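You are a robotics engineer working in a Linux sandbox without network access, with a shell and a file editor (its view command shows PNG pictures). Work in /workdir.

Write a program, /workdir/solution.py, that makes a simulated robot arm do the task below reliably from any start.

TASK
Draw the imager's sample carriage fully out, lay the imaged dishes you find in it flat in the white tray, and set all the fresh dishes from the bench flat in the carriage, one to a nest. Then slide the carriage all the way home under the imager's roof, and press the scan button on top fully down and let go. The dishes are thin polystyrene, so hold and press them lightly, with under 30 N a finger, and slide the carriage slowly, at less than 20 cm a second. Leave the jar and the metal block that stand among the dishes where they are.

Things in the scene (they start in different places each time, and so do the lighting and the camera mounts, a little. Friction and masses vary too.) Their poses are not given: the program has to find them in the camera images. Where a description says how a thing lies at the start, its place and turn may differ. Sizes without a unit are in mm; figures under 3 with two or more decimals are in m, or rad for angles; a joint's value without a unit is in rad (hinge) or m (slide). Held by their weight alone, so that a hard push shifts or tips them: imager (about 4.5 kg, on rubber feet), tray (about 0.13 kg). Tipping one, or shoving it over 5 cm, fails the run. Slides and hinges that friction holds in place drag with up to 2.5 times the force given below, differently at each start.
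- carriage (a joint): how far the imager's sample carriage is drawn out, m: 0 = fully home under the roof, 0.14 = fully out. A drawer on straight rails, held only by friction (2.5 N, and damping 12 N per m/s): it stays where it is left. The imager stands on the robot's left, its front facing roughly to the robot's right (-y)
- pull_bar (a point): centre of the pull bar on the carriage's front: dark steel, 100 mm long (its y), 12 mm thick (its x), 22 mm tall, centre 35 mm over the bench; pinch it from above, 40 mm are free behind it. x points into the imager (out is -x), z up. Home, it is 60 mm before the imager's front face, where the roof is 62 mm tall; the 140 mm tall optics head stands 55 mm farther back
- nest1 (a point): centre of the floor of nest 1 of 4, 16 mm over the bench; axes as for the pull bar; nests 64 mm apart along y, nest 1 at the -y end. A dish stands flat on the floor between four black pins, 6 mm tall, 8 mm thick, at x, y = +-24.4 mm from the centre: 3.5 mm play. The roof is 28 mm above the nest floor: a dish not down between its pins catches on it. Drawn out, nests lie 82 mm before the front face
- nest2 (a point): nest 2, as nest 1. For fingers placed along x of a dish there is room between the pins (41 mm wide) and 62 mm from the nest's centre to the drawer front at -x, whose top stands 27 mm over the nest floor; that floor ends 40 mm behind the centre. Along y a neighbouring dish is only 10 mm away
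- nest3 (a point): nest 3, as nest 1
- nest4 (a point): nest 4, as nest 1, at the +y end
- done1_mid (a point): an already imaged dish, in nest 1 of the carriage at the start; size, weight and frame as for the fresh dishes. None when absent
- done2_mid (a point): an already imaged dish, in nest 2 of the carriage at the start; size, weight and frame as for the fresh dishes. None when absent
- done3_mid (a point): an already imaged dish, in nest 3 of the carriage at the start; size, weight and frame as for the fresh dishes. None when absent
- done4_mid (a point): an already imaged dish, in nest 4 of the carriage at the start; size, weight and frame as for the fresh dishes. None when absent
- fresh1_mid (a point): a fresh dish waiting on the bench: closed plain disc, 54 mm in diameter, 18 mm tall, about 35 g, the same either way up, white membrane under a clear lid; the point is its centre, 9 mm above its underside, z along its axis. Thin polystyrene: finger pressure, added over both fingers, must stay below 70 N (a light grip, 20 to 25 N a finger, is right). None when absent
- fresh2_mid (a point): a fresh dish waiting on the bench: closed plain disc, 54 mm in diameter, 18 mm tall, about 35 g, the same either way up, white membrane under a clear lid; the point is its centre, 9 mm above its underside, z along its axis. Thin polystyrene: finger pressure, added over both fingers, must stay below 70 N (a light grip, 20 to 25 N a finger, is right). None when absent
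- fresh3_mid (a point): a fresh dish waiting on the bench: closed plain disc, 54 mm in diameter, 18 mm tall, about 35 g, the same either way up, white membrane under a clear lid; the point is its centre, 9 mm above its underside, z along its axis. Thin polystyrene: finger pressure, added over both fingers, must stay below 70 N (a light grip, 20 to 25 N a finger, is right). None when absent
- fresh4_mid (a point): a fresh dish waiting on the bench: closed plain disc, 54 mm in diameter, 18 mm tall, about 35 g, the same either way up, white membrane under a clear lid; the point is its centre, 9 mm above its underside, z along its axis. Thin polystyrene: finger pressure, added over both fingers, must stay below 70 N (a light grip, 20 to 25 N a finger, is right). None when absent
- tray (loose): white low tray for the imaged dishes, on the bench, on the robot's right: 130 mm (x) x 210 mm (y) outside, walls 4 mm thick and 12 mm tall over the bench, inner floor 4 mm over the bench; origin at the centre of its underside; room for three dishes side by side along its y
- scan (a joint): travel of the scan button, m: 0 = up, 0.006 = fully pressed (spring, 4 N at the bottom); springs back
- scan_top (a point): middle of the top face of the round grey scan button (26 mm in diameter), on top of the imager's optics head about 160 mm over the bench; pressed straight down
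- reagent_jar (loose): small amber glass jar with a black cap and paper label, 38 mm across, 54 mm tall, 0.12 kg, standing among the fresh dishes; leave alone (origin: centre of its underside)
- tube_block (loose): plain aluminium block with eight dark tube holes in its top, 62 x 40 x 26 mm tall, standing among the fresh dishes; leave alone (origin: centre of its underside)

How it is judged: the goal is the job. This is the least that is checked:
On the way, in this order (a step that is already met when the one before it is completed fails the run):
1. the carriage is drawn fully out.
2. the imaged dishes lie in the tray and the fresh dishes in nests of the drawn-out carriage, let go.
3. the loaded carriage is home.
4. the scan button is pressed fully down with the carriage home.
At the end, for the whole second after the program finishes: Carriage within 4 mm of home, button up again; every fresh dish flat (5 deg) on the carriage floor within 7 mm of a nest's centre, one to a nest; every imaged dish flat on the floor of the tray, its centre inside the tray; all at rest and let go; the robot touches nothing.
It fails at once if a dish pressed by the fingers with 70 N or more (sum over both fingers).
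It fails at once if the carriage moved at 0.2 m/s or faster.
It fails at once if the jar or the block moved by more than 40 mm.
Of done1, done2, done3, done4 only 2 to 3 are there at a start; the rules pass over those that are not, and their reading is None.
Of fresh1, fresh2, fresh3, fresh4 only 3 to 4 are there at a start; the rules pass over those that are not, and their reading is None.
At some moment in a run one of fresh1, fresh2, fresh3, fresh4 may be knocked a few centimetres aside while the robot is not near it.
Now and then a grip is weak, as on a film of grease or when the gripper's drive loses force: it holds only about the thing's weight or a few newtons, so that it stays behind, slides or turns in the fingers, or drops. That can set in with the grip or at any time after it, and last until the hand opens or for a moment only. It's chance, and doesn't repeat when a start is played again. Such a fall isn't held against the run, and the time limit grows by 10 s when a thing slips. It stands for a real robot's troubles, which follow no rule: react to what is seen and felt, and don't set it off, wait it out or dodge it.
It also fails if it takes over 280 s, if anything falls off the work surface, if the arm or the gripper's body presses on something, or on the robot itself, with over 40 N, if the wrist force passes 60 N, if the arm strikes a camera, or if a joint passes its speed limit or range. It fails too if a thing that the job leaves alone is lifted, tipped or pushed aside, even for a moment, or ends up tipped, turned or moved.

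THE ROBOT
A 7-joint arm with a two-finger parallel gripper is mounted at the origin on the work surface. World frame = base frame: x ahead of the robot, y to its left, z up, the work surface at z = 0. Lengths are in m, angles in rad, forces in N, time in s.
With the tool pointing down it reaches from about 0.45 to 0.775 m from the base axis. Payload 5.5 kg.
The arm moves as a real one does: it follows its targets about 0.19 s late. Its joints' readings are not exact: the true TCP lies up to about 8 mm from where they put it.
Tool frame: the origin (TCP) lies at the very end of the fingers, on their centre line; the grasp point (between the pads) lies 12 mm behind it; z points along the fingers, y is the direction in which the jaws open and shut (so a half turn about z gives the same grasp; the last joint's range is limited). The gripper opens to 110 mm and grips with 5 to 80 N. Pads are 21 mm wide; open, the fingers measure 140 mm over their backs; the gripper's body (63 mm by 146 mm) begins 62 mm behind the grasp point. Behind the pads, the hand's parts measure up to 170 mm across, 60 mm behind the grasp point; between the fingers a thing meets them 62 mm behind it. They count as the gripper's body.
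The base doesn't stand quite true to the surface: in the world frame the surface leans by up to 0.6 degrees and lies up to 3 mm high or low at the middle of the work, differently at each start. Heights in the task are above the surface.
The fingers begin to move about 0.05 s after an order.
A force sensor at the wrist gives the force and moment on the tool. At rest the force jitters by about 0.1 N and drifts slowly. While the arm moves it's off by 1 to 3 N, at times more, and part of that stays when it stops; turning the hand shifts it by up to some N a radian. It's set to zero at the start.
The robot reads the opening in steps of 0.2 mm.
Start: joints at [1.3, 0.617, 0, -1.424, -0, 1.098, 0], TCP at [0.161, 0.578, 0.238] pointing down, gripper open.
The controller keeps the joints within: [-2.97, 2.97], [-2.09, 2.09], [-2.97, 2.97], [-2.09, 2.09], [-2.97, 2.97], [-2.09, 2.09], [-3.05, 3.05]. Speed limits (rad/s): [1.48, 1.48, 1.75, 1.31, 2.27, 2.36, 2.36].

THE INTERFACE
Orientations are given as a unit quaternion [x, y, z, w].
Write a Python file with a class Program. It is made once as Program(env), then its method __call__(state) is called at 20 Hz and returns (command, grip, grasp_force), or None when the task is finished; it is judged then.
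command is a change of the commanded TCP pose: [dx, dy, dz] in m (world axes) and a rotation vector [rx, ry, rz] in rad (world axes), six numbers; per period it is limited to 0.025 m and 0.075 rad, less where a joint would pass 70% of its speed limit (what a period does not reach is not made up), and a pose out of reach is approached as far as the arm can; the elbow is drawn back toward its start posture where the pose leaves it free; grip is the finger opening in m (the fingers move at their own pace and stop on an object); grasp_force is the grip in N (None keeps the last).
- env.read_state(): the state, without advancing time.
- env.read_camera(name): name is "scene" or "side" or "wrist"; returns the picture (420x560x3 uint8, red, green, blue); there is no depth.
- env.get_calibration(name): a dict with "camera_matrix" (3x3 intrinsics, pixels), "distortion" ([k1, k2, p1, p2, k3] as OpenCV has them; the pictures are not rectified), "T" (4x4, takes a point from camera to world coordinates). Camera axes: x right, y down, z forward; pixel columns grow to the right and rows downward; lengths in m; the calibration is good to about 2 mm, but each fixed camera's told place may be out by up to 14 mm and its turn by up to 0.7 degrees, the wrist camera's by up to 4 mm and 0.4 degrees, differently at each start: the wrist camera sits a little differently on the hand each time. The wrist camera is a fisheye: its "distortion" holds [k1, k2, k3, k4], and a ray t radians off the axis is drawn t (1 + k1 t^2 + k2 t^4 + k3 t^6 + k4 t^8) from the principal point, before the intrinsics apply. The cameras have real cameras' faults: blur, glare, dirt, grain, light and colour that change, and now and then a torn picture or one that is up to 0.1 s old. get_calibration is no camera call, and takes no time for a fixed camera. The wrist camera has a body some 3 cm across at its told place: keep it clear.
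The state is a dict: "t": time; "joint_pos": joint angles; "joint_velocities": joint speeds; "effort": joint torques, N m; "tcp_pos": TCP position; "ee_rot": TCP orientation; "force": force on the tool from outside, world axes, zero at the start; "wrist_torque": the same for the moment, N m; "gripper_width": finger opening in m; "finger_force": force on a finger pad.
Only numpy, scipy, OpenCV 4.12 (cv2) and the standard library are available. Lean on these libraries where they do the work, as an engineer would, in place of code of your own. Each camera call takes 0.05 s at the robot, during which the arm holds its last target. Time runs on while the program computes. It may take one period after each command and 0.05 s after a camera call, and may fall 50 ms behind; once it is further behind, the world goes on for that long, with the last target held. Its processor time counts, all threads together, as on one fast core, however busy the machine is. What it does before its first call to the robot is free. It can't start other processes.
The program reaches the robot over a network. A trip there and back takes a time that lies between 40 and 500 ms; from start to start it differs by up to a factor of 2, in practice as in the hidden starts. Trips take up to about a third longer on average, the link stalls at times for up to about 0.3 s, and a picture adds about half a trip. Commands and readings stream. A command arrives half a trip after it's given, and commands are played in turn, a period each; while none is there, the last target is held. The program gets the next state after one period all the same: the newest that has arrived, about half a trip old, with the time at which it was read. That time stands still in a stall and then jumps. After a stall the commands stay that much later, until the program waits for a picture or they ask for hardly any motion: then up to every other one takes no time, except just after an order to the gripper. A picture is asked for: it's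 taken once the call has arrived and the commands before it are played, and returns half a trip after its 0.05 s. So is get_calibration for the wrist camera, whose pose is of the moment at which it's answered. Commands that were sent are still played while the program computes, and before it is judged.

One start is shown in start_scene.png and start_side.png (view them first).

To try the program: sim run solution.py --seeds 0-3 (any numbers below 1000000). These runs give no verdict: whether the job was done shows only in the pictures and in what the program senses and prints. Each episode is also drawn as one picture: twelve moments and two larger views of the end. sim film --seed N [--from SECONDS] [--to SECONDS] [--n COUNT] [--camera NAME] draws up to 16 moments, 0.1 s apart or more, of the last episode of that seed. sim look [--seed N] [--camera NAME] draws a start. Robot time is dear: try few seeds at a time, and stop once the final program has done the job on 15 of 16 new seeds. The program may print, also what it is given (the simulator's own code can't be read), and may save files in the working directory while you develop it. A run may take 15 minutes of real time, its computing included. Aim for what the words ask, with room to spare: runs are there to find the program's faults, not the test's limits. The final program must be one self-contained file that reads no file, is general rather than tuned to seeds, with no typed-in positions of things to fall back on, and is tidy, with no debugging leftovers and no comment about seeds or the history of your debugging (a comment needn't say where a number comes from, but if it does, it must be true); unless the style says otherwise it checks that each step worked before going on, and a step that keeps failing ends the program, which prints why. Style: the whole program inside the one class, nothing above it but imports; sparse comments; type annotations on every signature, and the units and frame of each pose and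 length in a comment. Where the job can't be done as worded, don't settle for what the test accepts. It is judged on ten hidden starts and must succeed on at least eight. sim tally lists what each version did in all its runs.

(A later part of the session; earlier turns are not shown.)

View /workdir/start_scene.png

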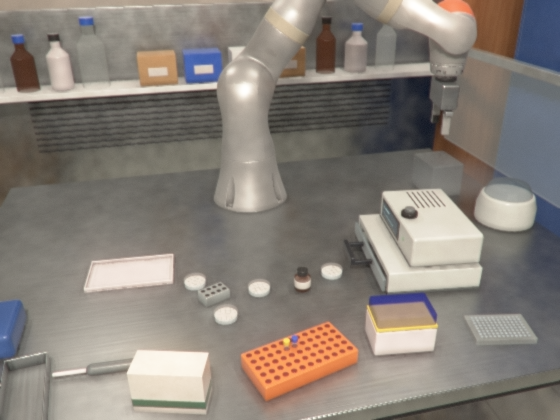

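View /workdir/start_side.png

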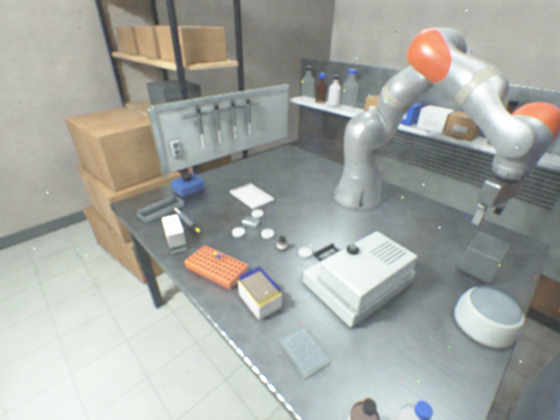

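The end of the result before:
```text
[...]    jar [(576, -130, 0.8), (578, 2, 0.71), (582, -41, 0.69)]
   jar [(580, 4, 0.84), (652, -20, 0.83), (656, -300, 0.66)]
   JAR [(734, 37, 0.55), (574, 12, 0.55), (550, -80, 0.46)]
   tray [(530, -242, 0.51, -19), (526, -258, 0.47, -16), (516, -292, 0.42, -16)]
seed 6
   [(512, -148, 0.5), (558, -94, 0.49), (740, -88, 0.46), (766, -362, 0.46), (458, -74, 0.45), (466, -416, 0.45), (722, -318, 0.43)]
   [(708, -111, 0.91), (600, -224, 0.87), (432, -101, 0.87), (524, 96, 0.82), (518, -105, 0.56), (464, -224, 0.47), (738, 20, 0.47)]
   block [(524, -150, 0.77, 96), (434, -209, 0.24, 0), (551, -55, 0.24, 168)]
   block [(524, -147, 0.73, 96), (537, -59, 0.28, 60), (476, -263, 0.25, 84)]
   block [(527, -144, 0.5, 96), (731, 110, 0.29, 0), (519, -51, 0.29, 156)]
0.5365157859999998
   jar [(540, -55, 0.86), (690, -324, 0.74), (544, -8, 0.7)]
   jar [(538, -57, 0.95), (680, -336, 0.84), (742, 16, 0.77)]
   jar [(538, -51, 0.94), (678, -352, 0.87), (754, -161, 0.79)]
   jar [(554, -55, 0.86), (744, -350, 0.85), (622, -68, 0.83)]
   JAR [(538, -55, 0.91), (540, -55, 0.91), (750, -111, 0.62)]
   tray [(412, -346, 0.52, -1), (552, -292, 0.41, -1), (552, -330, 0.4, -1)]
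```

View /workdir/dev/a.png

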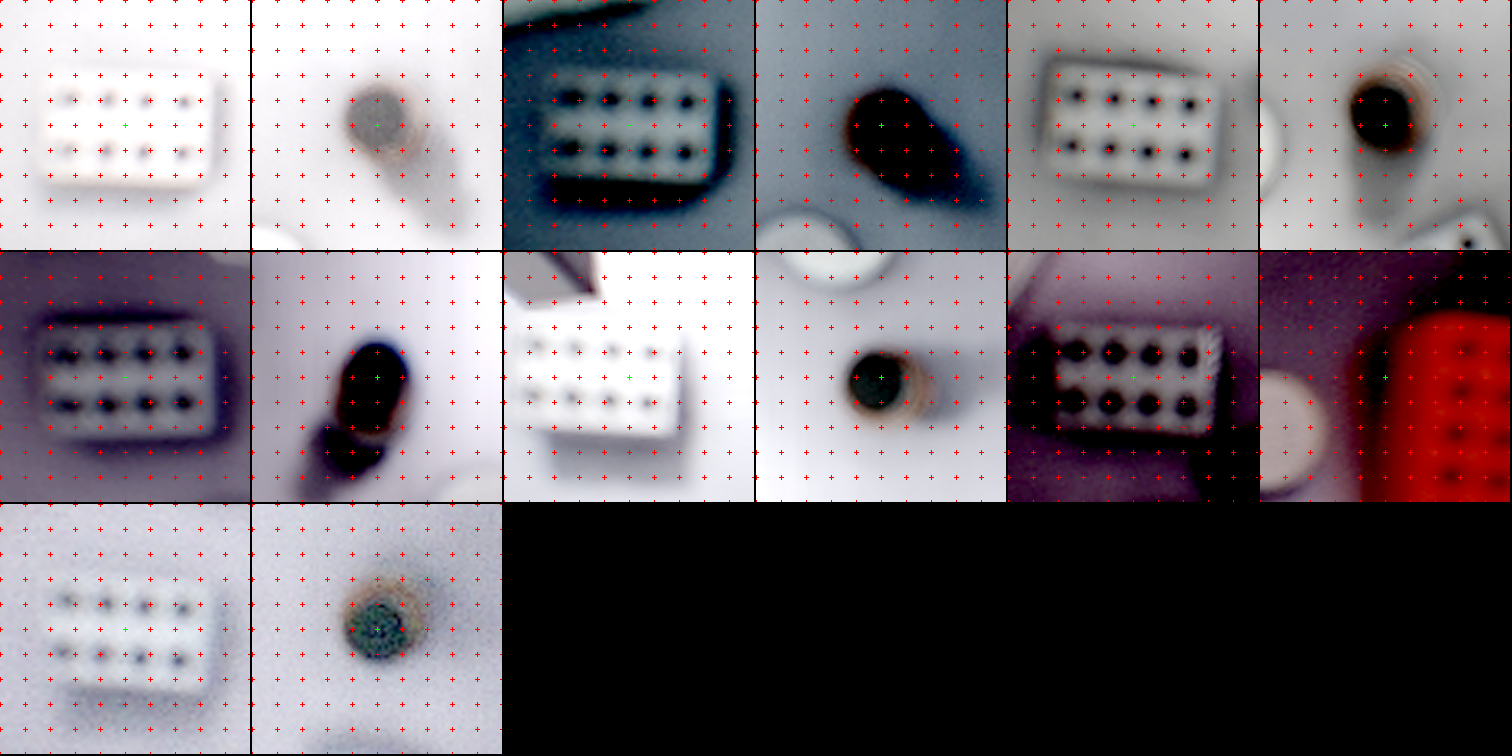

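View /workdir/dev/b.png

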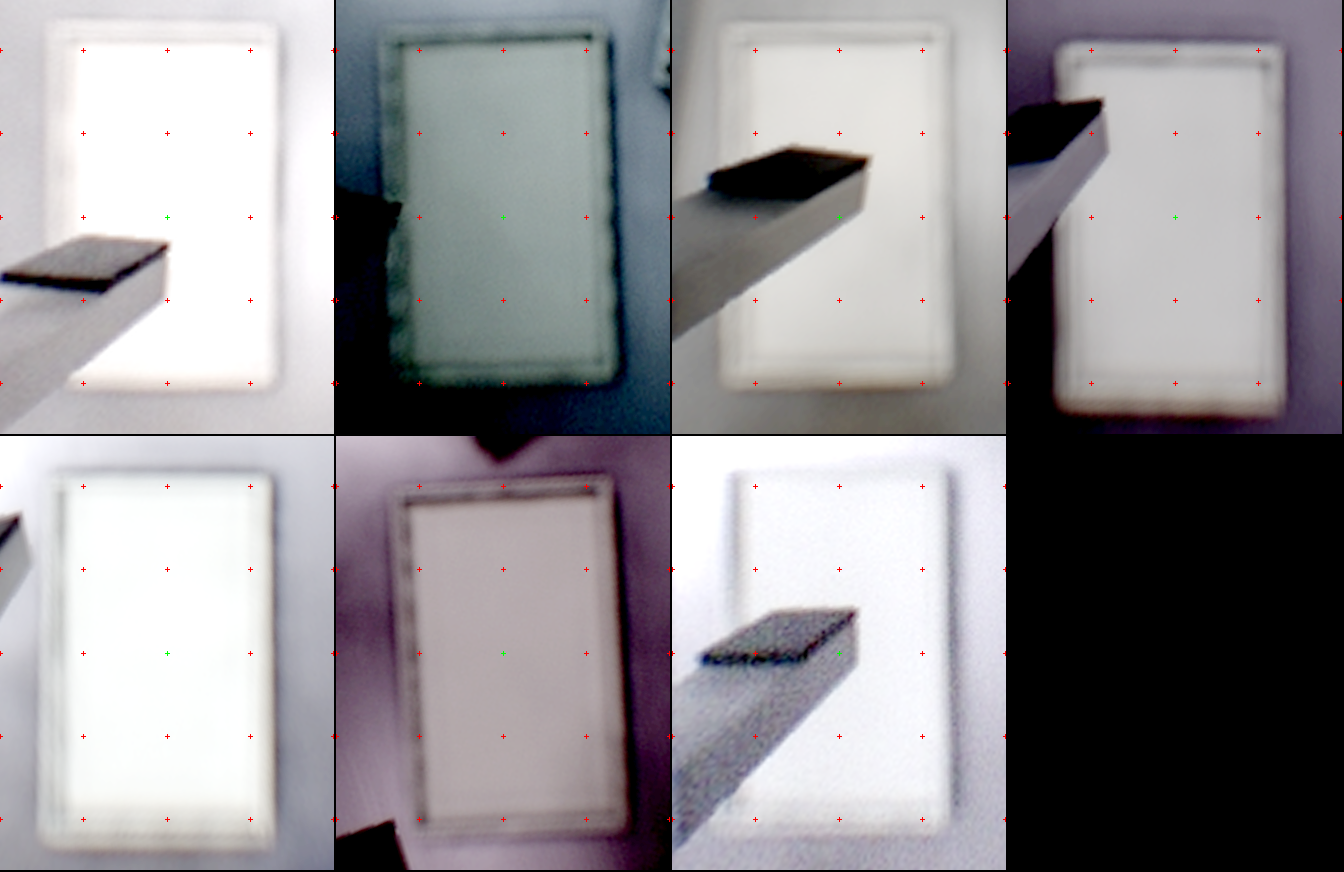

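```bash
cd /workdir; cat > solution.py <<'EOF'
from collections.abc import Callable, Generator, Sequence
from types import SimpleNamespace
from typing import Any

import cv2
import numpy as np
from scipy.ndimage import maximum_filter
from scipy.optimize import least_squares, linear_sum_assignment
from scipy.spatial.transform import Rotation


class Program:
    """Swaps the dishes in the imager's carriage, closes it and starts the scan.

    Lengths are in m, angles in rad, forces in N. Points are in the world frame, as the arm's
    readings give it, unless a comment says otherwise. A pose is (x, y, z, yaw about z).
    The hand's yaw is the bearing from the TCP to the wrist camera; the jaws open across it.
    An outline has rows (x, y, z, outward normal x, y, +1 if brighter inside or -1 if darker).
    """

    UP = np.array([0.0, 0.0, 1.0])
    GRID = 0.002  # m per cell of the top-down maps
    BENCH = (0.32, 0.80, -0.54, 0.24)  # m, world: x and y limits of the mapped bench
    IMAGER_AREA = (0.25, 0.80, 0.12, 0.70)  # m, world: where the optics head is looked for

    # m, imager frame: origin on the bench under the pull bar at home, x into the imager
    TRAVEL = 0.14
    BAR_GRIP = 0.031
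    HEAD_CENTRE = (0.1975, 0.0, 0.14)
    BUTTON = (0.139, -0.015, 0.16)
    NESTS = tuple((-0.022, y, 0.016) for y in (-0.096, -0.032, 0.032, 0.096))  # drawn out
    WINDOW_RADIUS = 0.0185

    # m, dish frame: origin at the centre of the underside
    DISH_RADIUS = 0.027
    MEMBRANE_RADIUS = 0.024
    MEMBRANE_HEIGHT = 0.016
    DISH_GRIP = 0.003

    CARRY = 0.07  # m, TCP over the bench
    OPENING = 0.07  # m, jaws around a dish
    DISH_FORCE = 20.0
    BAR_FORCE = 10.0

    def __init__(self, env: Any) -> None:
        self.env = env
        self.state: dict[str, Any] = {"t": -1.0}
        self.state_is_new = False
        self.grip, self.grip_force = 0.11, self.DISH_FORCE  # m, N
        self.heights: list[tuple[float, float, float, float]] = []  # m, world: bench x, y, z and its error
        self.dishes: list[SimpleNamespace] = []
        self.is_open = False
        self.steps = self.run()

    def __call__(self, state: dict[str, Any]) -> tuple[np.ndarray, float, float] | None:
        self.state_is_new = state["t"] > self.state["t"]
        self.state = state
        try:
            return next(self.steps), self.grip, self.grip_force
        except StopIteration:
            print("Done: dishes swapped, carriage home, scan started.")
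        except RuntimeError as reason:
            print(f"Stopped: {reason}.")
        return None

    # ---- the job ----

    def run(self) -> Generator:
        self.target = self.tcp()  # m, world: commanded TCP
        self.attitude = Rotation.from_quat(self.state["ee_rot"])
        self.yaw = float(np.arctan2(*-self.attitude.as_matrix()[1::-1, 0]))
        self.wrist = self.env.get_calibration("wrist")
        self.mount = np.linalg.inv(self.hand()) @ self.wrist["T"]  # m, camera to tool frame
        self.fixed_shift = {"scene": np.zeros(3), "side": np.zeros(3)}  # m, world
        fixed = [self.look(name) for name in self.fixed_shift]
        yield from self.find_imager()
        yield from self.survey(fixed)
        yield from self.clear_the_way()
        yield from self.open_carriage()
        yield from self.unload()
        yield from self.load()
        yield from self.close_carriage()
        yield from self.press_button()

    def find_imager(self) -> Generator:
        """Finds the optics head, then turns the hand over it to measure the camera's mounting error."""
        outline = self.head_outline()
        centred = self.placed(outline, np.append(np.negative(self.HEAD_CENTRE), 0))
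        for spot in ((0.48, 0.43), (0.55, 0.45), (0.48, 0.35)):  # m, world
            view = yield from self.look_from(np.array(spot), 0.27, self.yaw)
            field = self.edge_field(view, self.IMAGER_AREA, self.HEAD_CENTRE[2])
            score, yaws = self.match(field, centred, np.radians(np.arange(50, 131, 2.5)))
            best = self.peaks(score, self.IMAGER_AREA, 0.3)
            if best:
                centre, _, cell = best[0]
                origin = self.at(np.array([*centre, 0, yaws[cell]]), (-self.HEAD_CENTRE[0], 0, 0))
                fit = self.fit([view], outline, np.append(origin, yaws[cell]), (0.01, 0.01, 0.01, 0.03), 0.006)
                if fit.support > 0.45:
                    break
        else:
            raise RuntimeError("the imager was not found")
        self.imager = fit.pose
        for _ in range(3):
            centre, sightings = self.at(self.imager, self.HEAD_CENTRE), []
            for yaw in (self.yaw, -self.yaw):
                view = yield from self.look_from(centre, 0.215, yaw)
                fit = self.fit([view], outline, self.imager, (0.01, 0.01, 0.01, 0.03), 0.006)
                sightings.append((view, fit, self.at(fit.pose, self.HEAD_CENTRE)))
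            (view_a, fit_a, a), (view_b, fit_b, b) = sightings
            error = np.linalg.solve((view_a.hand - view_b.hand)[:2, :2], (a - b)[:2])
            self.note("calib", error, fit_a.pose, fit_b.pose, fit_a.support, fit_b.support)
            if min(fit_a.support, fit_b.support) > 0.45 and np.linalg.norm(error) < 0.008:
                self.mount[:2, 3] -= error
                self.imager = (fit_a.pose + fit_b.pose) / 2
                self.imager[:2] -= (view_a.hand + view_b.hand)[:2, :2] @ error / 2
                self.heights.append((*centre[:2], self.imager[2], 0.004))
                return
        raise RuntimeError("the wrist camera could not be calibrated")

    def survey(self, fixed: list[SimpleNamespace]) -> Generator:
        """Maps the tray, the block, the jar, the fresh dishes and the coloured clutter."""
        views = []
        for spot in ((0.51, 0.13), (0.62, 0.0), (0.51, -0.11), (0.58, -0.25)):  # m, world
            views.append((yield from self.look_from(np.array(spot), 0.2, -0.3)))
        self.tray = self.find_tray(views[2:])
        views.append((yield from self.look_from(self.tray, 0.15, -0.9)))
        fit = self.fit(views[-2:], self.tray_outline(), self.find_tray(views[-2:]), (0.01, 0.01, 0.002, 0.03), 0.005)
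        self.note("tray", self.tray, fit.pose, fit.support)
        if fit.support < 0.25:
            raise RuntimeError("the tray was not found")
        self.tray = fit.pose
        self.map_bench(views, fixed)

    def clear_the_way(self) -> Generator:
        """Moves aside any dish that the drawn-out carriage would hit or shut in."""
        for _ in range(6):
            yield from self.look_around(self.at(self.imager, (-0.11, 0, 0)), 0.15)
            blocking = [dish for dish in self.dishes if not self.is_handy(dish.xy, dish)]
            if not blocking:
                return
            if (yield from self.pick_loose(blocking[0])):
                yield from self.park(blocking[0])
        raise RuntimeError("the carriage's way could not be cleared")

    def open_carriage(self) -> Generator:
        out = 0.0  # m
        for _ in range(4):
            out, at_stop = yield from self.slide(out, self.TRAVEL)
            self.note("out", out, at_stop)
            if at_stop and abs(out - self.TRAVEL) < 0.008:
                self.imager[:3] = self.at(self.imager, (self.TRAVEL - out, 0, 0))
                self.is_open = True
                return
        raise RuntimeError("the carriage does not come fully out")

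    def unload(self) -> Generator:
        covered = yield from self.inspect_carriage()
        self.note("covered", covered)
        nests = [n for n in range(4) if covered[n]]
        for n, y in zip(nests, (0.064, 0.0, -0.064)):
            if not (yield from self.pick(self.nest(n), self.imager[3] - np.pi / 2, self.NESTS[n][2])):
                raise RuntimeError("pick failed")
            spot = self.at(self.tray, (0, y, 0))
            spot[2] = self.level(spot)[0] + 0.004
            if not (yield from self.carry(spot, self.tray[3] - np.pi / 2)):
                raise RuntimeError("lost")
            yield from self.put(spot, 0.004)

    def load(self) -> Generator:
        covered = yield from self.inspect_carriage()
        self.note("covered", covered)
        for n, dish in enumerate(list(self.dishes)):
            if not (yield from self.pick_loose(dish)):
                raise RuntimeError("pick failed")
            if not (yield from self.carry(self.nest(n), self.imager[3] - np.pi / 2)):
                raise RuntimeError("lost")
            self.look()
            yield from self.put(self.nest(n), 0.016)
        covered = yield from self.inspect_carriage()
        self.note("covered", covered)

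    def close_carriage(self) -> Generator:
        out, at_stop = yield from self.slide(self.TRAVEL, 0.0)
        self.note("in", out, at_stop)

    def press_button(self) -> Generator:
        yaw = self.imager[3] - np.pi / 2
        yield from self.move(np.append(self.target[:2], 0.215), yaw)
        view = yield from self.look_from(self.at(self.imager, self.HEAD_CENTRE), 0.215, yaw)
        fit = self.fit([view], self.head_outline(), self.imager, (0.01, 0.01, 0.01, 0.03), 0.006)
        self.note("head", fit.pose, self.imager, fit.support)
        top = self.at(fit.pose, self.BUTTON)
        self.grip = 0.0
        yield from self.go(top + 0.04 * self.UP, yaw)
        yield from self.go(top + 0.006 * self.UP, yaw, 0.1)
        contact = yield from self.feel(-self.UP, 0.02, 9.0)
        self.note("button", top, contact)
        yield from self.go(top + 0.05 * self.UP, yaw, 0.1)

    # ---- handling ----

    def slide(self, out: float, goal: float) -> Generator:
        """Slides the carriage by its bar; returns how far out it is (m) and whether it met a stop."""
        yaw, way = self.imager[3] - np.pi / 2, np.sign(goal - out)
        heading = self.at(self.imager, (-way, 0, 0)) - self.imager[:3]
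        bar = self.at(self.imager, (-out - 0.002 * way, self.bar_grip_offset(), 0))
        bar[2] = self.level(bar)[0] + self.BAR_GRIP
        self.grip, self.grip_force = 0.034, self.BAR_FORCE
        yield from self.go(bar + 0.045 * self.UP, yaw)
        yield from self.go(bar, yaw, 0.07)
        free = yield from self.rest_force()
        yield from self.jaws(0.006, 0.04)
        if abs(self.state["gripper_width"] - 0.012) > 0.003:
            raise RuntimeError("the pull bar is not between the fingers")
        end = self.at(self.imager, (-goal, 0, 0))
        speed, blocked = 0.0, False  # m per period
        while not blocked and (left := (end - self.target) @ heading - 0.007) > 0.0002:
            force = self.state["force"] - free
            speed = min(speed + 0.0003, 0.0025, 0.0003 + left / 6)
            blocked = -force @ heading > 12.0 or self.state["gripper_width"] > 0.016
            yield self.step(self.target + heading * speed + 5e-6 * (force - heading * (force @ heading)), yaw)
        at_stop = blocked or (yield from self.feel(heading, 0.018, 3.5, 0.0)) is not None
        yield from self.hold(0.3)
        slack = (self.state["gripper_width"] - 0.012) / 2
        out = float((self.tcp() - self.imager[:3]) @ heading * way - way * slack)
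        yield from self.jaws(max(0.026, self.state["gripper_width"] + 0.004), 0.06)
        yield from self.move(self.target + 0.045 * self.UP, yaw, 0.12)
        self.grip_force = self.DISH_FORCE
        return out, at_stop

    def pick_loose(self, dish: SimpleNamespace) -> Generator:
        self.grip = self.OPENING
        yaw = self.best_yaw(dish.xy, dish)[0]
        view = yield from self.look_from(dish.xy, self.level(dish.xy)[0] + self.CARRY + 0.005, yaw)
        self.track_dishes([view])
        pose = np.array([*dish.xy, self.level(dish.xy)[0], 0])
        fit = self.fit([view], self.dish_outline(), pose, (0.01, 0.01, 1e-4, 1e-4), 0.005)
        self.note("dish", dish.xy, fit.pose, fit.support, fit.grow, yaw)
        self.dishes.remove(dish)
        return (yield from self.pick(fit.pose[:3], yaw, 0.0))

    def pick(self, base: np.ndarray, yaw: float, floor: float) -> Generator:
        """Grips the dish whose underside is centred on `base`, on a floor `floor` m over the bench."""
        level, doubt = self.level(base)
        base = np.append(base[:2], level + floor)
        self.grip = self.OPENING
        yield from self.go(np.append(base[:2], level + self.CARRY), yaw)
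        self.look()
        yield from self.go(base + (0.002 + 2.5 * doubt) * self.UP, yaw, 0.1)
        contact = yield from self.feel(-self.UP, 0.005 + 5 * doubt, 2.5, self.DISH_GRIP)
        self.note("pick", base, doubt, contact)
        if contact is None:
            raise RuntimeError("no floor")
        self.heights.append((*base[:2], contact[2] - floor, 0.0007))
        yield from self.jaws(0.044, 0.06)
        self.look()
        yield from self.move(np.append(base[:2], level + self.CARRY), yaw, 0.15)
        return self.is_holding()

    def carry(self, base: np.ndarray, yaw: float) -> Generator:
        goal = np.append(base[:2], self.level(base)[0] + self.CARRY)
        yield from self.move(goal, yaw, 0.28, self.detour(goal))
        yield from self.go(goal, yaw)
        return self.is_holding()

    def put(self, base: np.ndarray, floor: float) -> Generator:
        level, doubt = self.level(base)
        seat = np.append(base[:2], level + floor + self.DISH_GRIP)
        yield from self.go(seat + (0.008 + 2 * doubt) * self.UP, self.yaw, 0.1)
        contact = yield from self.feel(-self.UP, 0.012 + 5 * doubt, 2.5, 0.0003)
        self.note("put", seat, doubt, contact)
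        yield from self.jaws(0.066, 0.06)
        self.look()
        yield from self.move(np.append(base[:2], level + self.CARRY), self.yaw, 0.15)

    def park(self, dish: SimpleNamespace) -> Generator:
        room = self.room(None, True)
        rows, cols = np.nonzero(room > 0.045)
        spots = np.column_stack([cols, rows]) * self.GRID + self.BENCH[::2]
        radius = np.linalg.norm(spots, axis=1)
        merit = np.minimum(room[rows, cols], 0.07) - 0.05 * np.linalg.norm(spots - self.target[:2], axis=1)
        merit -= (radius < 0.46) | (radius > 0.70) | (spots[:, 0] < 0.42) | (spots[:, 1] < self.tray[1])
        dish.xy = spots[merit.argmax()]
        if (yield from self.carry(dish.xy, self.best_yaw(dish.xy, None)[0])):
            yield from self.put(dish.xy, 0.0)
        self.dishes.append(dish)

    def is_holding(self) -> bool:
        return abs(self.state["gripper_width"] - 2 * self.DISH_RADIUS) < 0.003

    def inspect_carriage(self) -> Generator:
        """Measures the drawn-out carriage by the dark windows of its empty nests; returns which are covered."""
        self.grip = 0.11
        yaw, views = self.imager[3] - np.pi / 2, []
        for y in (-0.05, 0.05):
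            views.append((yield from self.look_from(self.at(self.imager, (self.NESTS[0][0], y, 0)), self.imager[2] + 0.09, yaw)))
        windows = [self.ring(self.WINDOW_RADIUS, nest, -1) for nest in self.NESTS]
        fits = [self.fit(views, window, self.imager, (0.005, 0.005, 0.002, 1e-4), 0.007) for window in windows]
        self.note("windows", [(round(f.support, 2), round(f.seen, 2), round(f.grow * 1000, 1)) for f in fits])
        empty = [window for window, fit in zip(windows, fits) if fit.support > 0.6]
        if empty:
            fit = self.fit(views, np.vstack(empty), self.imager, (0.005, 0.005, 0.005, 0.01), 0.007)
            self.note("carriage", self.imager, fit.pose, fit.support, fit.grow, self.level(self.imager))
            self.imager = fit.pose
        return [fit.support <= 0.6 for fit in fits]

    # ---- the map ----

    def nest(self, n: int) -> np.ndarray:
        return self.at(self.imager, self.NESTS[n])

    def level(self, point: np.ndarray) -> tuple[float, float]:
        """The bench's z under a point and its standard error (m), from a plane through the heights so far."""
        known = np.array(self.heights)
        rows = np.column_stack([np.ones(len(known)), known[:, :2] - point[:2]]) / known[:, 3:]
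        covariance = np.linalg.inv(rows.T @ rows + np.diag([0.008, 0.008, 0.008]) @ np.eye(3) * 0 + np.diag(np.array([0.008, 0.008, 0.008]) ** -2.0))
        plane = covariance @ rows.T @ (known[:, 2] / known[:, 3])
        return float(plane[0]), float(np.sqrt(covariance[0, 0]))

    def find_tray(self, views: list[SimpleNamespace]) -> np.ndarray:
        area, z = (0.25, 0.80, -0.62, -0.04), self.imager[2]  # m, world
        field = sum(self.edge_field(view, area, z + 0.008) for view in views) / len(views)
        score, yaws = self.match(field, self.tray_outline(), np.radians(np.arange(-45, 46, 3)))
        centre, _, cell = self.peaks(score, area, -1.0)[0]
        return np.array([*centre, self.level(centre)[0], yaws[cell]])

    def map_bench(self, views: list[SimpleNamespace], fixed: list[SimpleNamespace]) -> None:
        z = self.level(views[2].centre)[0]
        self.clutter = sum(self.coloured(view, z + 0.025) for view in views) > 1
        holes = np.vstack([self.ring(0.0048, (x, y, 0), -1, 8) for x in (-0.0225, -0.0075, 0.0075, 0.0225) for y in (-0.01, 0.01)])
        field = sum(self.edge_field(view, self.BENCH, z + 0.026) for view in views[:4]) / 4
        score, yaws = self.match(field, holes, np.radians(np.arange(0, 180, 10)))
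        found = self.peaks(score * (self.distance_to(self.clutter) > 0.02), self.BENCH, 0.0)
        self.block = np.array([*found[0][0], z, yaws[found[0][2]]])
        self.note("block", self.block, [round(f[1], 2) for f in found[:3]])
        self.jar = None
        self.dishes = [SimpleNamespace(xy=xy) for xy in self.spot_dishes(views, 0.0)]
        for name, view in zip(self.fixed_shift, fixed):
            score = np.pad(self.dish_score(view, z), 25)
            cells = [self.cell(dish.xy) for dish in self.dishes]
            votes = sum((score[r:r + 51, c:c + 51] for c, r in cells), np.zeros((51, 51)))
            shift = (np.array(np.unravel_index(votes.argmax(), votes.shape))[::-1] - 25) * self.GRID
            self.note("align", name, shift, votes.max() / max(len(cells), 1))
            if votes.max() > 0.6 * max(len(cells), 2):
                self.fixed_shift[name][:2] = -shift
                view.centre[:2] -= shift
        cap = self.ring(0.0135, (0, 0, 0), -1, 32)
        score = sum(cv2.dilate(self.match(self.edge_field(view, self.BENCH, z + 0.05), cap)[0], np.ones((3, 3))) for view in views[:4] + fixed)
        found = self.peaks(score / 6 * (self.room(None, False) > 0.012), self.BENCH, 0.0)
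        self.jar = found[0][0]
        self.note("jar", self.jar, [round(f[1], 2) for f in found[:3]])
        self.dishes += [SimpleNamespace(xy=xy) for xy in self.track_dishes(fixed, False)]
        self.note("dishes", [d.xy for d in self.dishes])

    def dish_score(self, view: SimpleNamespace, z: float) -> np.ndarray:
        field = self.edge_field(view, self.BENCH, z + self.MEMBRANE_HEIGHT - 0.002)
        return self.match(field, self.ring(0.025, (0, 0, 0), 1))[0]

    def spot_dishes(self, views: list[SimpleNamespace], floor: float) -> list[np.ndarray]:
        """Centres (x, y) of the dishes seen on the open bench."""
        score = np.max([self.dish_score(view, self.level(view.centre)[0] + floor) for view in views], axis=0)
        room = self.room(None, self.is_open, False)
        return [xy for xy, _, cell in self.peaks(score, self.BENCH, 0.72) if room[cell] > 0.006]

    def track_dishes(self, views: list[SimpleNamespace], update: bool = True) -> list[np.ndarray]:
        """Follows the known dishes to where they are seen now; returns the centres of unknown ones."""
        seen = self.spot_dishes(views, 0.0)
        if not seen or not self.dishes:
            return seen
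        apart = np.linalg.norm(np.array([dish.xy for dish in self.dishes])[:, None] - np.array(seen), axis=2)
        gate = 0.09 if update else 0.04
        pairs = [(i, j) for i, j in zip(*linear_sum_assignment(np.minimum(apart, gate) ** 0.5)) if apart[i, j] < gate]
        for i, j in pairs:
            if update:
                self.dishes[i].xy = seen[j]
        return [xy for j, xy in enumerate(seen) if j not in [j for _, j in pairs]]

    def look_around(self, point: np.ndarray, height: float) -> Generator:
        view = yield from self.look_from(point, height, self.imager[3] - np.pi / 2)
        self.track_dishes([view])

    def cell(self, xy: np.ndarray) -> np.ndarray:
        """(column, row) in the bench map."""
        return np.round((xy[..., :2] - self.BENCH[::2]) / self.GRID).astype(int)

    def sample(self, grid: np.ndarray, xy: np.ndarray) -> np.ndarray:
        cells = np.clip(self.cell(xy), 0, np.array(grid.shape[::-1]) - 1)
        return grid[cells[..., 1], cells[..., 0]]

    def distance_to(self, mask: np.ndarray) -> np.ndarray:
        return cv2.distanceTransform((mask == 0).astype(np.uint8), cv2.DIST_L2, 5) * self.GRID

    def room(self, but: SimpleNamespace | None, is_open: bool, with_dishes: bool = True) -> np.ndarray:
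        """Map of the distance (m) to the nearest thing on the bench."""
        mask, out = self.clutter.astype(np.uint8), self.TRAVEL * is_open
        # m, each in its own frame: x and y limits
        boxes = [(self.imager, 0.06, 0.33, 0.168), (self.imager, 0.046 - out, 0.06, 0.152), (self.imager, -0.006 - out, 0.06, 0.051),
                 (self.tray, -0.065, 0.065, 0.105), (self.block, -0.032, 0.032, 0.021)]
        for pose, x0, x1, y in boxes:
            corners = [self.at(pose, corner) for corner in ((x0, -y, 0), (x1, -y, 0), (x1, y, 0), (x0, y, 0))]
            cv2.fillConvexPoly(mask, self.cell(np.array(corners)).astype(np.int32), 1)
        discs = [(dish.xy, self.DISH_RADIUS) for dish in self.dishes if with_dishes and dish is not but]
        for xy, radius in discs + ([] if self.jar is None else [(self.jar, 0.024)]):
            cv2.circle(mask, self.cell(xy).tolist(), round(radius / self.GRID), 1, -1)
        return self.distance_to(mask)

    def best_yaw(self, xy: np.ndarray, dish: SimpleNamespace | None, is_open: bool | None = None) -> tuple[float, float]:
        """The hand yaw that leaves the fingers most room around a dish, and that room (m)."""
        room = self.room(dish, self.is_open if is_open is None else is_open)
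        # m, hand frame about the dish: x toward the camera, y along the jaws
        fingers = [(x, side * y, 0) for x in (-0.011, 0, 0.011) for y in (0.03, self.OPENING / 2 + 0.015) for side in (-1, 1)]
        yaws = np.arctan2(xy[1], xy[0]) + np.radians(np.arange(-90, 91, 5))
        gaps = np.array([self.sample(room, self.at(np.array([*xy[:2], 0, yaw]), fingers)).min() for yaw in yaws])
        best = np.argmax(np.minimum(gaps, 0.022) - 0.003 * np.abs(yaws - self.imager[3] + np.pi / 2))
        return float(yaws[best]), float(gaps[best])

    def is_handy(self, xy: np.ndarray, dish: SimpleNamespace) -> bool:
        """Whether a dish there is clear of the carriage's travel and can be gripped with the carriage out."""
        shut, drawn = (self.sample(self.room(dish, is_open), xy) for is_open in (False, True))
        if drawn < min(shut, self.DISH_RADIUS + 0.008):
            return False
        return self.best_yaw(xy, dish, True)[1] >= min(0.008, self.best_yaw(xy, dish, False)[1])

    def bar_grip_offset(self) -> float:
        """Where along the bar (m, imager y) the outer finger ends up farthest from the jar and the block."""
        offsets = np.array([0.0, -0.02, 0.02])
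        tips = self.at(self.imager, [(-self.TRAVEL - 0.025, y, 0) for y in offsets])
        gaps = np.minimum(np.linalg.norm(tips[:, :2] - self.jar, axis=1), np.linalg.norm(tips[:, :2] - self.block[:2], axis=1) - 0.015)
        return float(offsets[np.minimum(gaps, 0.06).argmax()])

    def detour(self, goal: np.ndarray) -> np.ndarray:
        """Control point of the carrying path that passes least over the jar and the other things."""
        start, u = self.target, np.linspace(0, 1, 30)[:, None, None]
        shifts = np.stack(np.meshgrid(*[np.linspace(-0.3, 0.3, 21)] * 2, [0]), axis=-1).reshape(-1, 3)
        bends = (start + goal) / 2 + shifts
        paths = ((1 - u) ** 2 * start + 2 * u * (1 - u) * bends + u ** 2 * goal)[..., :2]
        risk = 1 + 3 * np.clip(1 - self.sample(self.room(None, self.is_open), paths) / 0.04, 0, 1)
        risk += 60 * np.clip(1 - np.linalg.norm(paths - self.jar, axis=2) / 0.09, 0, 1)
        risk += 15 * np.clip(1 - np.linalg.norm(paths - self.block[:2], axis=2) / 0.07, 0, 1)
        radius = np.linalg.norm(paths, axis=2)
        ends = np.linalg.norm([start[:2], goal[:2]], axis=1)
        risk += 1000 * ((radius < min(0.425, *ends) - 0.002) | (radius > max(0.70, *ends) + 0.002))
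        risk += 1000 * ((paths - self.imager[:2]) @ [np.cos(self.imager[3]), np.sin(self.imager[3])] > max(-0.01, (start - self.imager[:3])[:2] @ [np.cos(self.imager[3]), np.sin(self.imager[3])]))
        return bends[(risk[1:] * np.linalg.norm(np.diff(paths, axis=0), axis=2)).sum(axis=0).argmin()]

    # ---- motion ----

    def tcp(self) -> np.ndarray:
        return np.array(self.state["tcp_pos"], float)

    def hand(self) -> np.ndarray:
        """Tool to world frame, m."""
        pose = np.eye(4)
        pose[:3, :3], pose[:3, 3] = Rotation.from_quat(self.state["ee_rot"]).as_matrix(), self.tcp()
        return pose

    def step(self, point: np.ndarray, yaw: float) -> np.ndarray:
        """The command to a TCP point; near the base the hand leans just enough to spare the elbow's limit."""
        radius = np.linalg.norm(point[:2])
        # m: the wrist lies 0.284 behind the TCP and keeps 0.418 from the shoulder, which is 0.36 high
        lean = max(0.0, np.sqrt(max(0.418 ** 2 - (point[2] + 0.284 - 0.36) ** 2, 0.0)) - radius) / 0.284
        attitude = Rotation.from_rotvec(np.cross(self.UP, point) / radius * lean) * Rotation.from_euler("xz", [np.pi, yaw + np.pi])
        command = np.concatenate([point - self.target, (attitude * self.attitude.inv()).as_rotvec()])
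        self.target, self.attitude, self.yaw = point, attitude, yaw
        return command

    def hold(self, seconds: float) -> Generator:
        until = self.state["t"] + seconds
        while self.state["t"] < until:
            yield np.zeros(6)

    def move(self, goal: np.ndarray, yaw: float, speed: float = 0.3, bend: np.ndarray | None = None) -> Generator:
        """Sends a smooth path to the goal, peaking at `speed` m/s, without waiting for the arm."""
        start, start_yaw = self.target, self.yaw
        bend = (start + goal) / 2 if bend is None else bend
        length = np.linalg.norm(bend - start) + np.linalg.norm(goal - bend)
        periods = int(np.ceil(30 * max(length / speed, abs(yaw - start_yaw) / 1.25, 0.7 * np.sqrt(length))))
        for u in np.linspace(0, 1, max(periods, 1) + 1)[1:]:
            u = u * u * (3 - 2 * u)
            yield self.step((1 - u) ** 2 * start + 2 * u * (1 - u) * bend + u * u * goal, start_yaw + u * (yaw - start_yaw))

    def go(self, goal: np.ndarray, yaw: float, speed: float = 0.3) -> Generator:
        """Moves to the goal and waits for the arm, making up any motion that the controller left out."""
        for _ in range(3):
            yield from self.move(goal, yaw, speed)
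            still, before = 0, self.tcp()
            while still < 12:
                turn = (Rotation.from_quat(self.state["ee_rot"]) * self.attitude.inv()).magnitude()
                if np.linalg.norm(self.tcp() - goal) < 0.0004 and turn < 0.003:
                    return
                yield np.zeros(6)
                if self.state_is_new:
                    still = still + 1 if np.linalg.norm(self.tcp() - before) < 0.0002 else 0
                    before = self.tcp()
            self.note("resync", goal, self.tcp(), turn)
            self.target, self.attitude = self.tcp(), Rotation.from_quat(self.state["ee_rot"])
        if np.linalg.norm(self.tcp() - goal) > 0.003:
            raise RuntimeError(f"the arm does not reach {goal.round(3)}")

    def rest_force(self) -> Generator:
        readings = []
        for _ in range(3):
            yield np.zeros(6)
            readings.append(self.state["force"])
        return np.mean(readings, axis=0)

    def feel(self, heading: np.ndarray, reach: float, force: float, back: float = 0.0) -> Generator:
        """Creeps up to `reach` m until the force against it rises by `force` N, then backs off `back` m.

        Returns the TCP at the contact, or None. The target never leads the arm by much, which bounds the force.
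        """
        rest, start = (yield from self.rest_force()), self.target
        while (self.tcp() - start) @ heading < reach:
            if (rest - self.state["force"]) @ heading > force:
                contact = self.tcp()
                yield self.step(self.target + heading * ((contact - self.target) @ heading - back), self.yaw)
                yield from self.hold(0.3)
                return contact
            lead = (self.target - self.tcp()) @ heading
            yield self.step(self.target + heading * np.clip(0.0025 - lead, 0, 0.0004), self.yaw)
        return None

    def jaws(self, opening: float, speed: float) -> Generator:
        """Runs the jaws to an opening (m) at `speed` m/s and waits for them."""
        start = self.state["gripper_width"]
        for self.grip in np.linspace(start, opening, int(abs(opening - start) / speed * 20) + 2)[1:]:
            yield np.zeros(6)
        yield from self.hold(0.25)

    # ---- vision ----

    def look_from(self, point: np.ndarray, height: float, yaw: float) -> Generator:
        """A wrist picture with the camera over a point, as near as the arm allows, and the TCP at z = `height`."""
        offset = Rotation.from_euler("xz", [np.pi, yaw + np.pi]).apply(self.mount[:3, 3])
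        xy = point[:2] - offset[:2]
        radius = np.linalg.norm(xy)
        yield from self.go(np.append(xy * np.clip(radius, 0.42, 0.76) / radius, height), yaw)
        return self.look()

    def look(self, name: str = "wrist") -> SimpleNamespace:
        picture = self.env.read_camera(name)
        if name == "wrist":
            self.state = self.env.read_state()
            return self.make_view(picture, self.wrist, self.hand() @ self.mount, self.hand())
        calibration = self.env.get_calibration(name)
        pose = np.array(calibration["T"])
        pose[:3, 3] += self.fixed_shift[name]
        return self.make_view(picture, calibration, pose, None)

    def make_view(self, picture: np.ndarray, calibration: dict[str, Any], pose: np.ndarray, hand: np.ndarray | None) -> SimpleNamespace:
        """`pose` takes the camera frame and `hand` the tool frame to the world (m); `hand` is None for a fixed camera."""
        gray = cv2.GaussianBlur(picture.mean(axis=2, dtype=np.float32), (0, 0), 0.8)
        view = SimpleNamespace(
            picture=picture, gray=gray, slope=np.dstack(np.gradient(gray)[::-1]), clear=np.zeros(gray.shape, np.uint8),
            grain=0.3 + 2 * float(np.median(np.abs(gray - cv2.GaussianBlur(gray, (0, 0), 1.5))[40:280])),
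            matrix=np.array(calibration["camera_matrix"]), distortion=np.array(calibration["distortion"]),
            axes=pose[:3, :3], centre=pose[:3, 3].copy(), hand=hand)
        view.clear[3:-3, 3:-3] = 1
        if hand is not None:
            lens = np.zeros_like(view.clear)
            view.clear &= cv2.circle(lens, view.matrix[:2, 2].astype(int).tolist(), int(1.15 * view.matrix[0, 0]), 1, -1)
            half = self.state["gripper_width"] / 2
            # m, tool frame: x, y and z limits of the gripper's body and its fingers
            boxes = [((-0.024, 0.034), (-0.075, 0.075), (-0.11, -0.072))]
            boxes += [((-0.014, 0.014), (side * (half - 0.004), side * (half + 0.019)), (-0.075, 0.004)) for side in (-1, 1)]
            for box in boxes:
                points = np.stack(np.meshgrid(*[np.linspace(*limits, 6) for limits in box]), axis=-1).reshape(-1, 3)
                pixels = self.project(view, points @ hand[:3, :3].T + hand[:3, 3])
                cv2.fillConvexPoly(view.clear, cv2.convexHull(pixels.astype(np.int32)), 0)
        return view

    def project(self, view: SimpleNamespace, points: np.ndarray) -> np.ndarray:
        local = (points.reshape(-1, 3) - view.centre) @ view.axes
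        local[:, 2] = np.maximum(local[:, 2], 1e-3)
        if view.hand is None:
            pixels = cv2.projectPoints(local, np.zeros(3), np.zeros(3), view.matrix, view.distortion)[0]
        else:
            pixels = cv2.fisheye.distortPoints((local[:, :2] / local[:, 2:])[None], view.matrix, view.distortion)
        return pixels.reshape(*points.shape[:-1], 2).astype(np.float32)

    def top_down(self, view: SimpleNamespace, image: np.ndarray, area: Sequence[float], z: float) -> tuple[np.ndarray, np.ndarray]:
        """The image laid onto the plane at height z over an area (m, world), and where that is in sight."""
        x0, x1, y0, y1 = area
        plane = view.axes.T @ np.column_stack([[self.GRID, 0, 0], [0, self.GRID, 0], np.array([x0, y0, z]) - view.centre])
        model = cv2 if view.hand is None else cv2.fisheye
        size = (round((x1 - x0) / self.GRID), round((y1 - y0) / self.GRID))
        maps = model.initUndistortRectifyMap(view.matrix, view.distortion, np.linalg.inv(plane), np.eye(3), size, cv2.CV_32FC1)
        return cv2.remap(image, *maps, cv2.INTER_LINEAR), cv2.remap(view.clear, *maps, cv2.INTER_NEAREST)

    def coloured(self, view: SimpleNamespace, z: float) -> np.ndarray:
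        """Bench map of strongly coloured things, such as racks, at height z (m)."""
        flat, clear = self.top_down(view, view.picture, self.BENCH, z)
        red, _, blue = cv2.split(cv2.GaussianBlur(flat.astype(np.float32), (0, 0), 1.5))
        mask = ((red - blue) / (red + blue + 20) > 0.35).astype(np.uint8) * clear
        return cv2.morphologyEx(cv2.morphologyEx(mask, cv2.MORPH_CLOSE, np.ones((7, 7))), cv2.MORPH_OPEN, np.ones((17, 17)))

    def edge_field(self, view: SimpleNamespace, area: Sequence[float], z: float) -> np.ndarray:
        """Top-down brightness gradients, scaled so that every clear edge counts as one whatever the exposure."""
        flat, clear = self.top_down(view, view.gray, area, z)
        slope = np.dstack(np.gradient(cv2.GaussianBlur(np.log(flat + 15), (0, 0), 0.7))[::-1])
        clear, size = cv2.erode(clear, np.ones((5, 5))), np.linalg.norm(slope, axis=2)
        noise = 0.01 + (2 * np.median(size[clear > 0]) if clear.any() else 0)
        return cv2.GaussianBlur((slope * (clear / np.hypot(size, noise))[..., None]).astype(np.float32), (0, 0), 0.8)

    def match(self, field: np.ndarray, outline: np.ndarray, yaws: Sequence[float] = (0.0,)) -> tuple[np.ndarray, np.ndarray]:
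        """Maps of how well the outline fits at each cell (up to 1), and at which yaw."""
        scores = []
        for yaw in yaws:
            turned = self.placed(outline, np.array([0, 0, 0, yaw]))
            cells = np.round(turned[:, :2] / self.GRID).astype(int)
            half = int(np.abs(cells).max())
            kernel = np.zeros((2 * half + 1, 2 * half + 1, 2), np.float32)
            np.add.at(kernel, (cells[:, 1] + half, cells[:, 0] + half), -turned[:, 3:5] * turned[:, 5:] / len(turned))
            scores.append(cv2.matchTemplate(np.pad(field, ((half, half), (half, half), (0, 0))), kernel, cv2.TM_CCORR))
        return np.max(scores, axis=0), np.asarray(yaws)[np.argmax(scores, axis=0)]

    def peaks(self, score: np.ndarray, area: Sequence[float], least: float) -> list[tuple[np.ndarray, float, tuple[int, int]]]:
        """Local maxima, best first: world (x, y) in m, score and map cell."""
        score = score + 1e-9 * np.arange(score.size).reshape(score.shape) / score.size
        cells = sorted(zip(*np.nonzero((score == maximum_filter(score, 25)) & (score > least))), key=lambda cell: -score[cell])
        return [(np.array(cell[::-1]) * self.GRID + area[::2], float(score[cell]), cell) for cell in cells]

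    def trace(self, view: SimpleNamespace, outline: np.ndarray, reach: float) -> tuple[np.ndarray, np.ndarray, np.ndarray]:
        """For each outline point: the offset (m) of the edge along its normal, its weight (1/m), and whether it is in sight."""
        offsets = np.linspace(-reach, reach, 25)
        normals = outline[:, 3:6] * (1, 1, 0)
        pixels = self.project(view, outline[:, None, :3] + offsets[:, None] * normals[:, None])
        seen = cv2.remap(view.clear, pixels, None, cv2.INTER_NEAREST).all(axis=1)
        along = self.project(view, outline[:, :3] + 0.001 * np.cross(self.UP, normals)) - pixels[:, 12]
        across = along[:, ::-1] * (1, -1) / (np.linalg.norm(along, axis=1, keepdims=True) + 1e-9)
        scale = (across * (pixels[:, -1] - pixels[:, 0])).sum(axis=1) / (2 * reach)  # pixels per m
        slope = cv2.remap(view.slope, pixels, None, cv2.INTER_CUBIC)
        contrast = -outline[:, 5:] * np.sign(scale)[:, None] * (slope * across[:, None]).sum(axis=2)
        rows, peak = np.arange(len(outline)), contrast.argmax(axis=1)
        inner = np.clip(peak, 1, 23)
        before, top, after = (contrast[rows, inner + k] for k in (-1, 0, 1))
        between = np.clip(0.5 * (before - after) / np.minimum(before - 2 * top + after, -1e-9), -1, 1)
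        found = seen & (peak == inner) & (top > view.grain) & (top > 0.9 * np.linalg.norm(slope[rows, inner], axis=1))
        weight = found * np.abs(scale) * np.abs(top) / (np.abs(top) + 2 * view.grain)
        return offsets[inner] + between * reach / 12, weight, seen

    def fit(self, views: list[SimpleNamespace], outline: np.ndarray, guess: np.ndarray, slack: Sequence[float], reach: float) -> SimpleNamespace:
        """Fits an outline's pose to edges within `reach` m of the guess; `slack` is the guess's error.

        A fifth unknown, `grow` (m), takes up the blooming of bright areas. `support` is the share
        of the points in sight that lie on an edge.
        """
        slack = np.append(slack, 0.0004)
        start = estimate = np.append(guess, 0.0)
        for span in (reach, (reach + 0.003) / 2, 0.003):
            points = self.placed(outline, estimate)
            normals, arms = points[:, 3:5], points[:, :2] - estimate[:2]
            points[:, :2] += estimate[4] * normals * points[:, 5:]
            offset, weight, seen = np.hstack([self.trace(view, points, span) for view in views])
            effect = np.vstack([np.column_stack([
                normals, (normals * (points[:, :2] - view.centre[:2])).sum(axis=1) / (view.centre[2] - points[:, 2]),
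                arms[:, 0] * normals[:, 1] - arms[:, 1] * normals[:, 0], points[:, 5]]) for view in views]) * slack
            system = np.vstack([weight[:, None] * effect, np.eye(5)])
            wanted = np.concatenate([weight * offset, (start - estimate) / slack])
            change = least_squares(lambda x: system @ x - wanted, np.zeros(5), lambda x: system,
                                   loss="cauchy", f_scale=200 * span, max_nfev=15).x
            estimate = estimate + change * slack
        miss = effect @ change - offset
        on_edge = (weight > 0) & (np.abs(miss) < 0.0012)
        return SimpleNamespace(pose=estimate[:4], grow=estimate[4], support=on_edge.sum() / max(seen.sum(), 1), seen=seen.mean(), miss=miss, weight=weight)

    # ---- shapes ----

    def at(self, pose: np.ndarray, points: Sequence) -> np.ndarray:
        """Takes points (m) from the frame at `pose` to the world."""
        return Rotation.from_euler("z", pose[3]).apply(np.array(points, float)) + pose[:3]

    def placed(self, outline: np.ndarray, pose: np.ndarray) -> np.ndarray:
        return np.hstack([self.at(pose, outline[:, :3]), Rotation.from_euler("z", pose[3]).apply(outline[:, 3:].copy())])

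    def ring(self, radius: float, centre: Sequence[float], shade: int, count: int = 48) -> np.ndarray:
        angles = np.arange(count) * 2 * np.pi / count
        normals = np.column_stack([np.cos(angles), np.sin(angles), np.zeros(count)])
        return np.hstack([radius * normals + centre, normals + shade * self.UP])

    def rectangle(self, half_x: float, half_y: float, centre: Sequence[float], shade: int, pitch: float = 0.006) -> np.ndarray:
        xs, ys = (np.linspace(-half, half, int(2 * half / pitch) + 2)[1:-1] for half in (half_x, half_y))
        rows = [(side * half_x, y, 0, side, 0, shade) for side in (-1, 1) for y in ys]
        rows += [(x, side * half_y, 0, 0, side, shade) for side in (-1, 1) for x in xs]
        return np.array(rows) + (*centre, 0, 0, 0)

    def head_outline(self) -> np.ndarray:
        """m, imager frame: the optics head's top, its six vents and the button's collar."""
        vents = [self.rectangle(0.002, 0.049, (0.1775 + 0.014 * i, 0.07, 0.14), -1, 0.012) for i in range(6)]
        collar = self.ring(0.02, (*self.BUTTON[:2], 0.146), -1)
        return np.vstack([self.rectangle(0.0825, 0.136, self.HEAD_CENTRE, 1), collar, *vents])

    def tray_outline(self) -> np.ndarray:
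        """m, tray frame: its rim and the bright part of its floor."""
        return np.vstack([self.rectangle(0.065, 0.105, (0, 0, 0.011), 1, 0.004), self.rectangle(0.056, 0.096, (0, 0, 0.004), 1, 0.008)])

    def dish_outline(self) -> np.ndarray:
        return self.ring(self.MEMBRANE_RADIUS, (0, 0, self.MEMBRANE_HEIGHT), 1)

    def note(self, *things: Any) -> None:
        print(round(self.state["t"], 1), *things)
EOF
cat > dev/wrap.txt <<'EOF'


import pickle, os, time, traceback
np.set_printoptions(precision=4, suppress=True, linewidth=170)
_P = Program
class Program(_P):
    def __init__(self, env):
        super().__init__(env); self._shots=[]; self._log=[]
    def make_view(self, picture, calibration, pose, hand):
        v=super().make_view(picture, calibration, pose, hand)
        import sys
        f=sys._getframe(); names=[]
        while f: names.append(f.f_code.co_name); f=f.f_back
        self._shots.append(dict(im=picture,cal=dict(calibration,T=pose.copy()),hand=hand,s=dict(self.state),who=[n for n in names if n not in('make_view','look','look_from','__call__','run')][:3],imager=np.copy(getattr(self,'imager',0))))
        return v
    def __call__(self, s):
        try: r=super().__call__(s)
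        except Exception: traceback.print_exc(file=__import__('sys').stdout); r=None
        self._log.append((s['t'],*s['tcp_pos'],*self.target,*s['force'],*s['wrist_torque'],s['gripper_width'],s['finger_force'],self.grip,*s['joint_pos']))
        if r is None:
            key='%d'%(int(abs(self._shots[0]['cal']['T'][:3,3]@[1e5,3e5,7e5]))%100000)
            print('saved',key,'t',s['t'])
            pickle.dump((self._shots,np.array(self._log)),open('dev/data/r_%s.pkl'%key,'wb'))
        return r
EOF
cat > dev/go.sh <<'EOF'
#!/bin/bash
# usage: go.sh seeds [extra]
cd /workdir; cat solution.py dev/wrap.txt $2 > dev/prog.py
sim run dev/prog.py --seeds $1 | tee dev/last.txt
awk '/^seed [0-9]+: /{s=$2; sub(":","",s)} /saved/{print "mv dev/data/r_"$2".pkl dev/data/s"s".pkl"}' dev/last.txt | bash
EOF
chmod +x dev/go.sh; time dev/go.sh 2
```

```text
seed 2: stopped at 109.52 s: the force at the wrist passed 60 N (109.52 s, 1.35 s of it while the program computed)
  peaks (forces smoothed over 0.04 s; joint_speed as a share of its limit): {'wrist_N': 63.62, 'joint_speed': 0.61}
  printed:
    7.8 calib [ 0.0039 -0.0005] [0.4241 0.2365 0.0054 1.398 ] [0.4226 0.2441 0.0034 1.3956] 0.7071428571428572 0.6311787072243346
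    16.3 tray [ 0.406  -0.344   0.0024  0.1571] [ 0.4077 -0.3466 -0.      0.151 ] 0.5070093457943925
    16.3 block [ 0.578  -0.114   0.0029  2.0944] [0.6, 0.2, 0.15]
    16.3 align scene [0.014 0.016] 0.8501400152842203
    16.3 align side [0.034 0.038] 0.8673123518625895
    16.3 jar [ 0.544 -0.036] [0.84, 0.36, 0.33]
    16.3 dishes [array([ 0.636, -0.264]), array([ 0.526, -0.224]), array([ 0.464, -0.046])]
    30.5 out 0.1437723935509575 True
    33.0 windows [(np.float64(0.24), np.float64(1.0), np.float64(2.1)), (np.float64(0.88), np.float64(1.0), np.float64(0.8)), (np.float64(0.28), np.float64(1.0), np.float64(0.7)), (np.float64(0.78), np.float64(0.66), np.float64(0.2))]
    33.0 carriage [0.4237 0.2367 0.0044 1.3968] [0.4237 0.238  0.0019 1.3887] 0.8343949044585988 0.0008445340456934025 (0.0034295470653974004, 0.0037881057950512253)
    33.0 covered [np.True_, np.False_, np.True_, np.False_]
    38.2 pick [0.5141 0.1989 0.0194] 0.003877351873219032 [0.5141 0.1989 0.0186]
    47.8 put [ 0.3981 -0.2833  0.0087] 0.003417427546651989 [ 0.3981 -0.2833  0.0066]
    55.0 pick [0.3882 0.2221 0.0187] 0.0011934987535584234 [0.3882 0.2221 0.0178]
    64.1 put [ 0.4077 -0.3466  0.0082] 0.003677240251140024 [ 0.4078 -0.3466  0.0061]
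    70.0 windows [(np.float64(0.79), np.float64(1.0), np.float64(0.7)), (np.float64(0.88), np.float64(1.0), np.float64(0.6)), (np.float64(0.86), np.float64(1.0), np.float64(0.8)), (np.float64(0.77), np.float64(0.64), np.float64(0.1))]
    70.0 carriage [0.4237 0.238  0.0019 1.3887] [0.4237 0.2382 0.002  1.3926] 0.8386167146974063 0.0006926685335143169 (0.002150313420700888, 0.0005372468841807096)
    70.0 covered [np.False_, np.False_, np.False_, np.False_]
    73.4 dish [ 0.636 -0.262] [ 0.6364 -0.2633  0.002  -0.    ] 0.9791666666666666 0.0010681134319209112 -0.2189177127295027
    74.9 resync [ 0.6364 -0.2633  0.072 ] [ 0.6314 -0.2614  0.0724] 3.261378444467532e-05
    79.2 pick [ 0.6364 -0.2633  0.002 ] 0.003236861620198594 [ 0.6364 -0.2633  0.001 ]
    87.2 put [0.5142 0.1996 0.0213] 0.0005630829205862861 [0.5142 0.1996 0.0245]
    91.0 dish [ 0.526 -0.226] [ 0.5251 -0.2268  0.0009 -0.    ] 0.9166666666666666 0.0009489253506810216 -0.21453150498991438
    95.0 pick [ 0.5251 -0.2268  0.0008] 0.0008156095565501967 [ 0.5252 -0.2268  0.0003]
    103.2 put [0.4513 0.2109 0.0212] 0.0004817645232363997 [0.4512 0.2109 0.021 ]
    106.3 dish [ 0.434 -0.014] [ 0.4356 -0.0152  0.0011 -0.    ] 0.9375 0.0009807527540651574 -0.1822181689424729
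seed 2 drawn, picture: /workdir/pics/film_9_2.png
1 run

real	1m6.557s
user	0m0.036s
sys	0m0.007s
```

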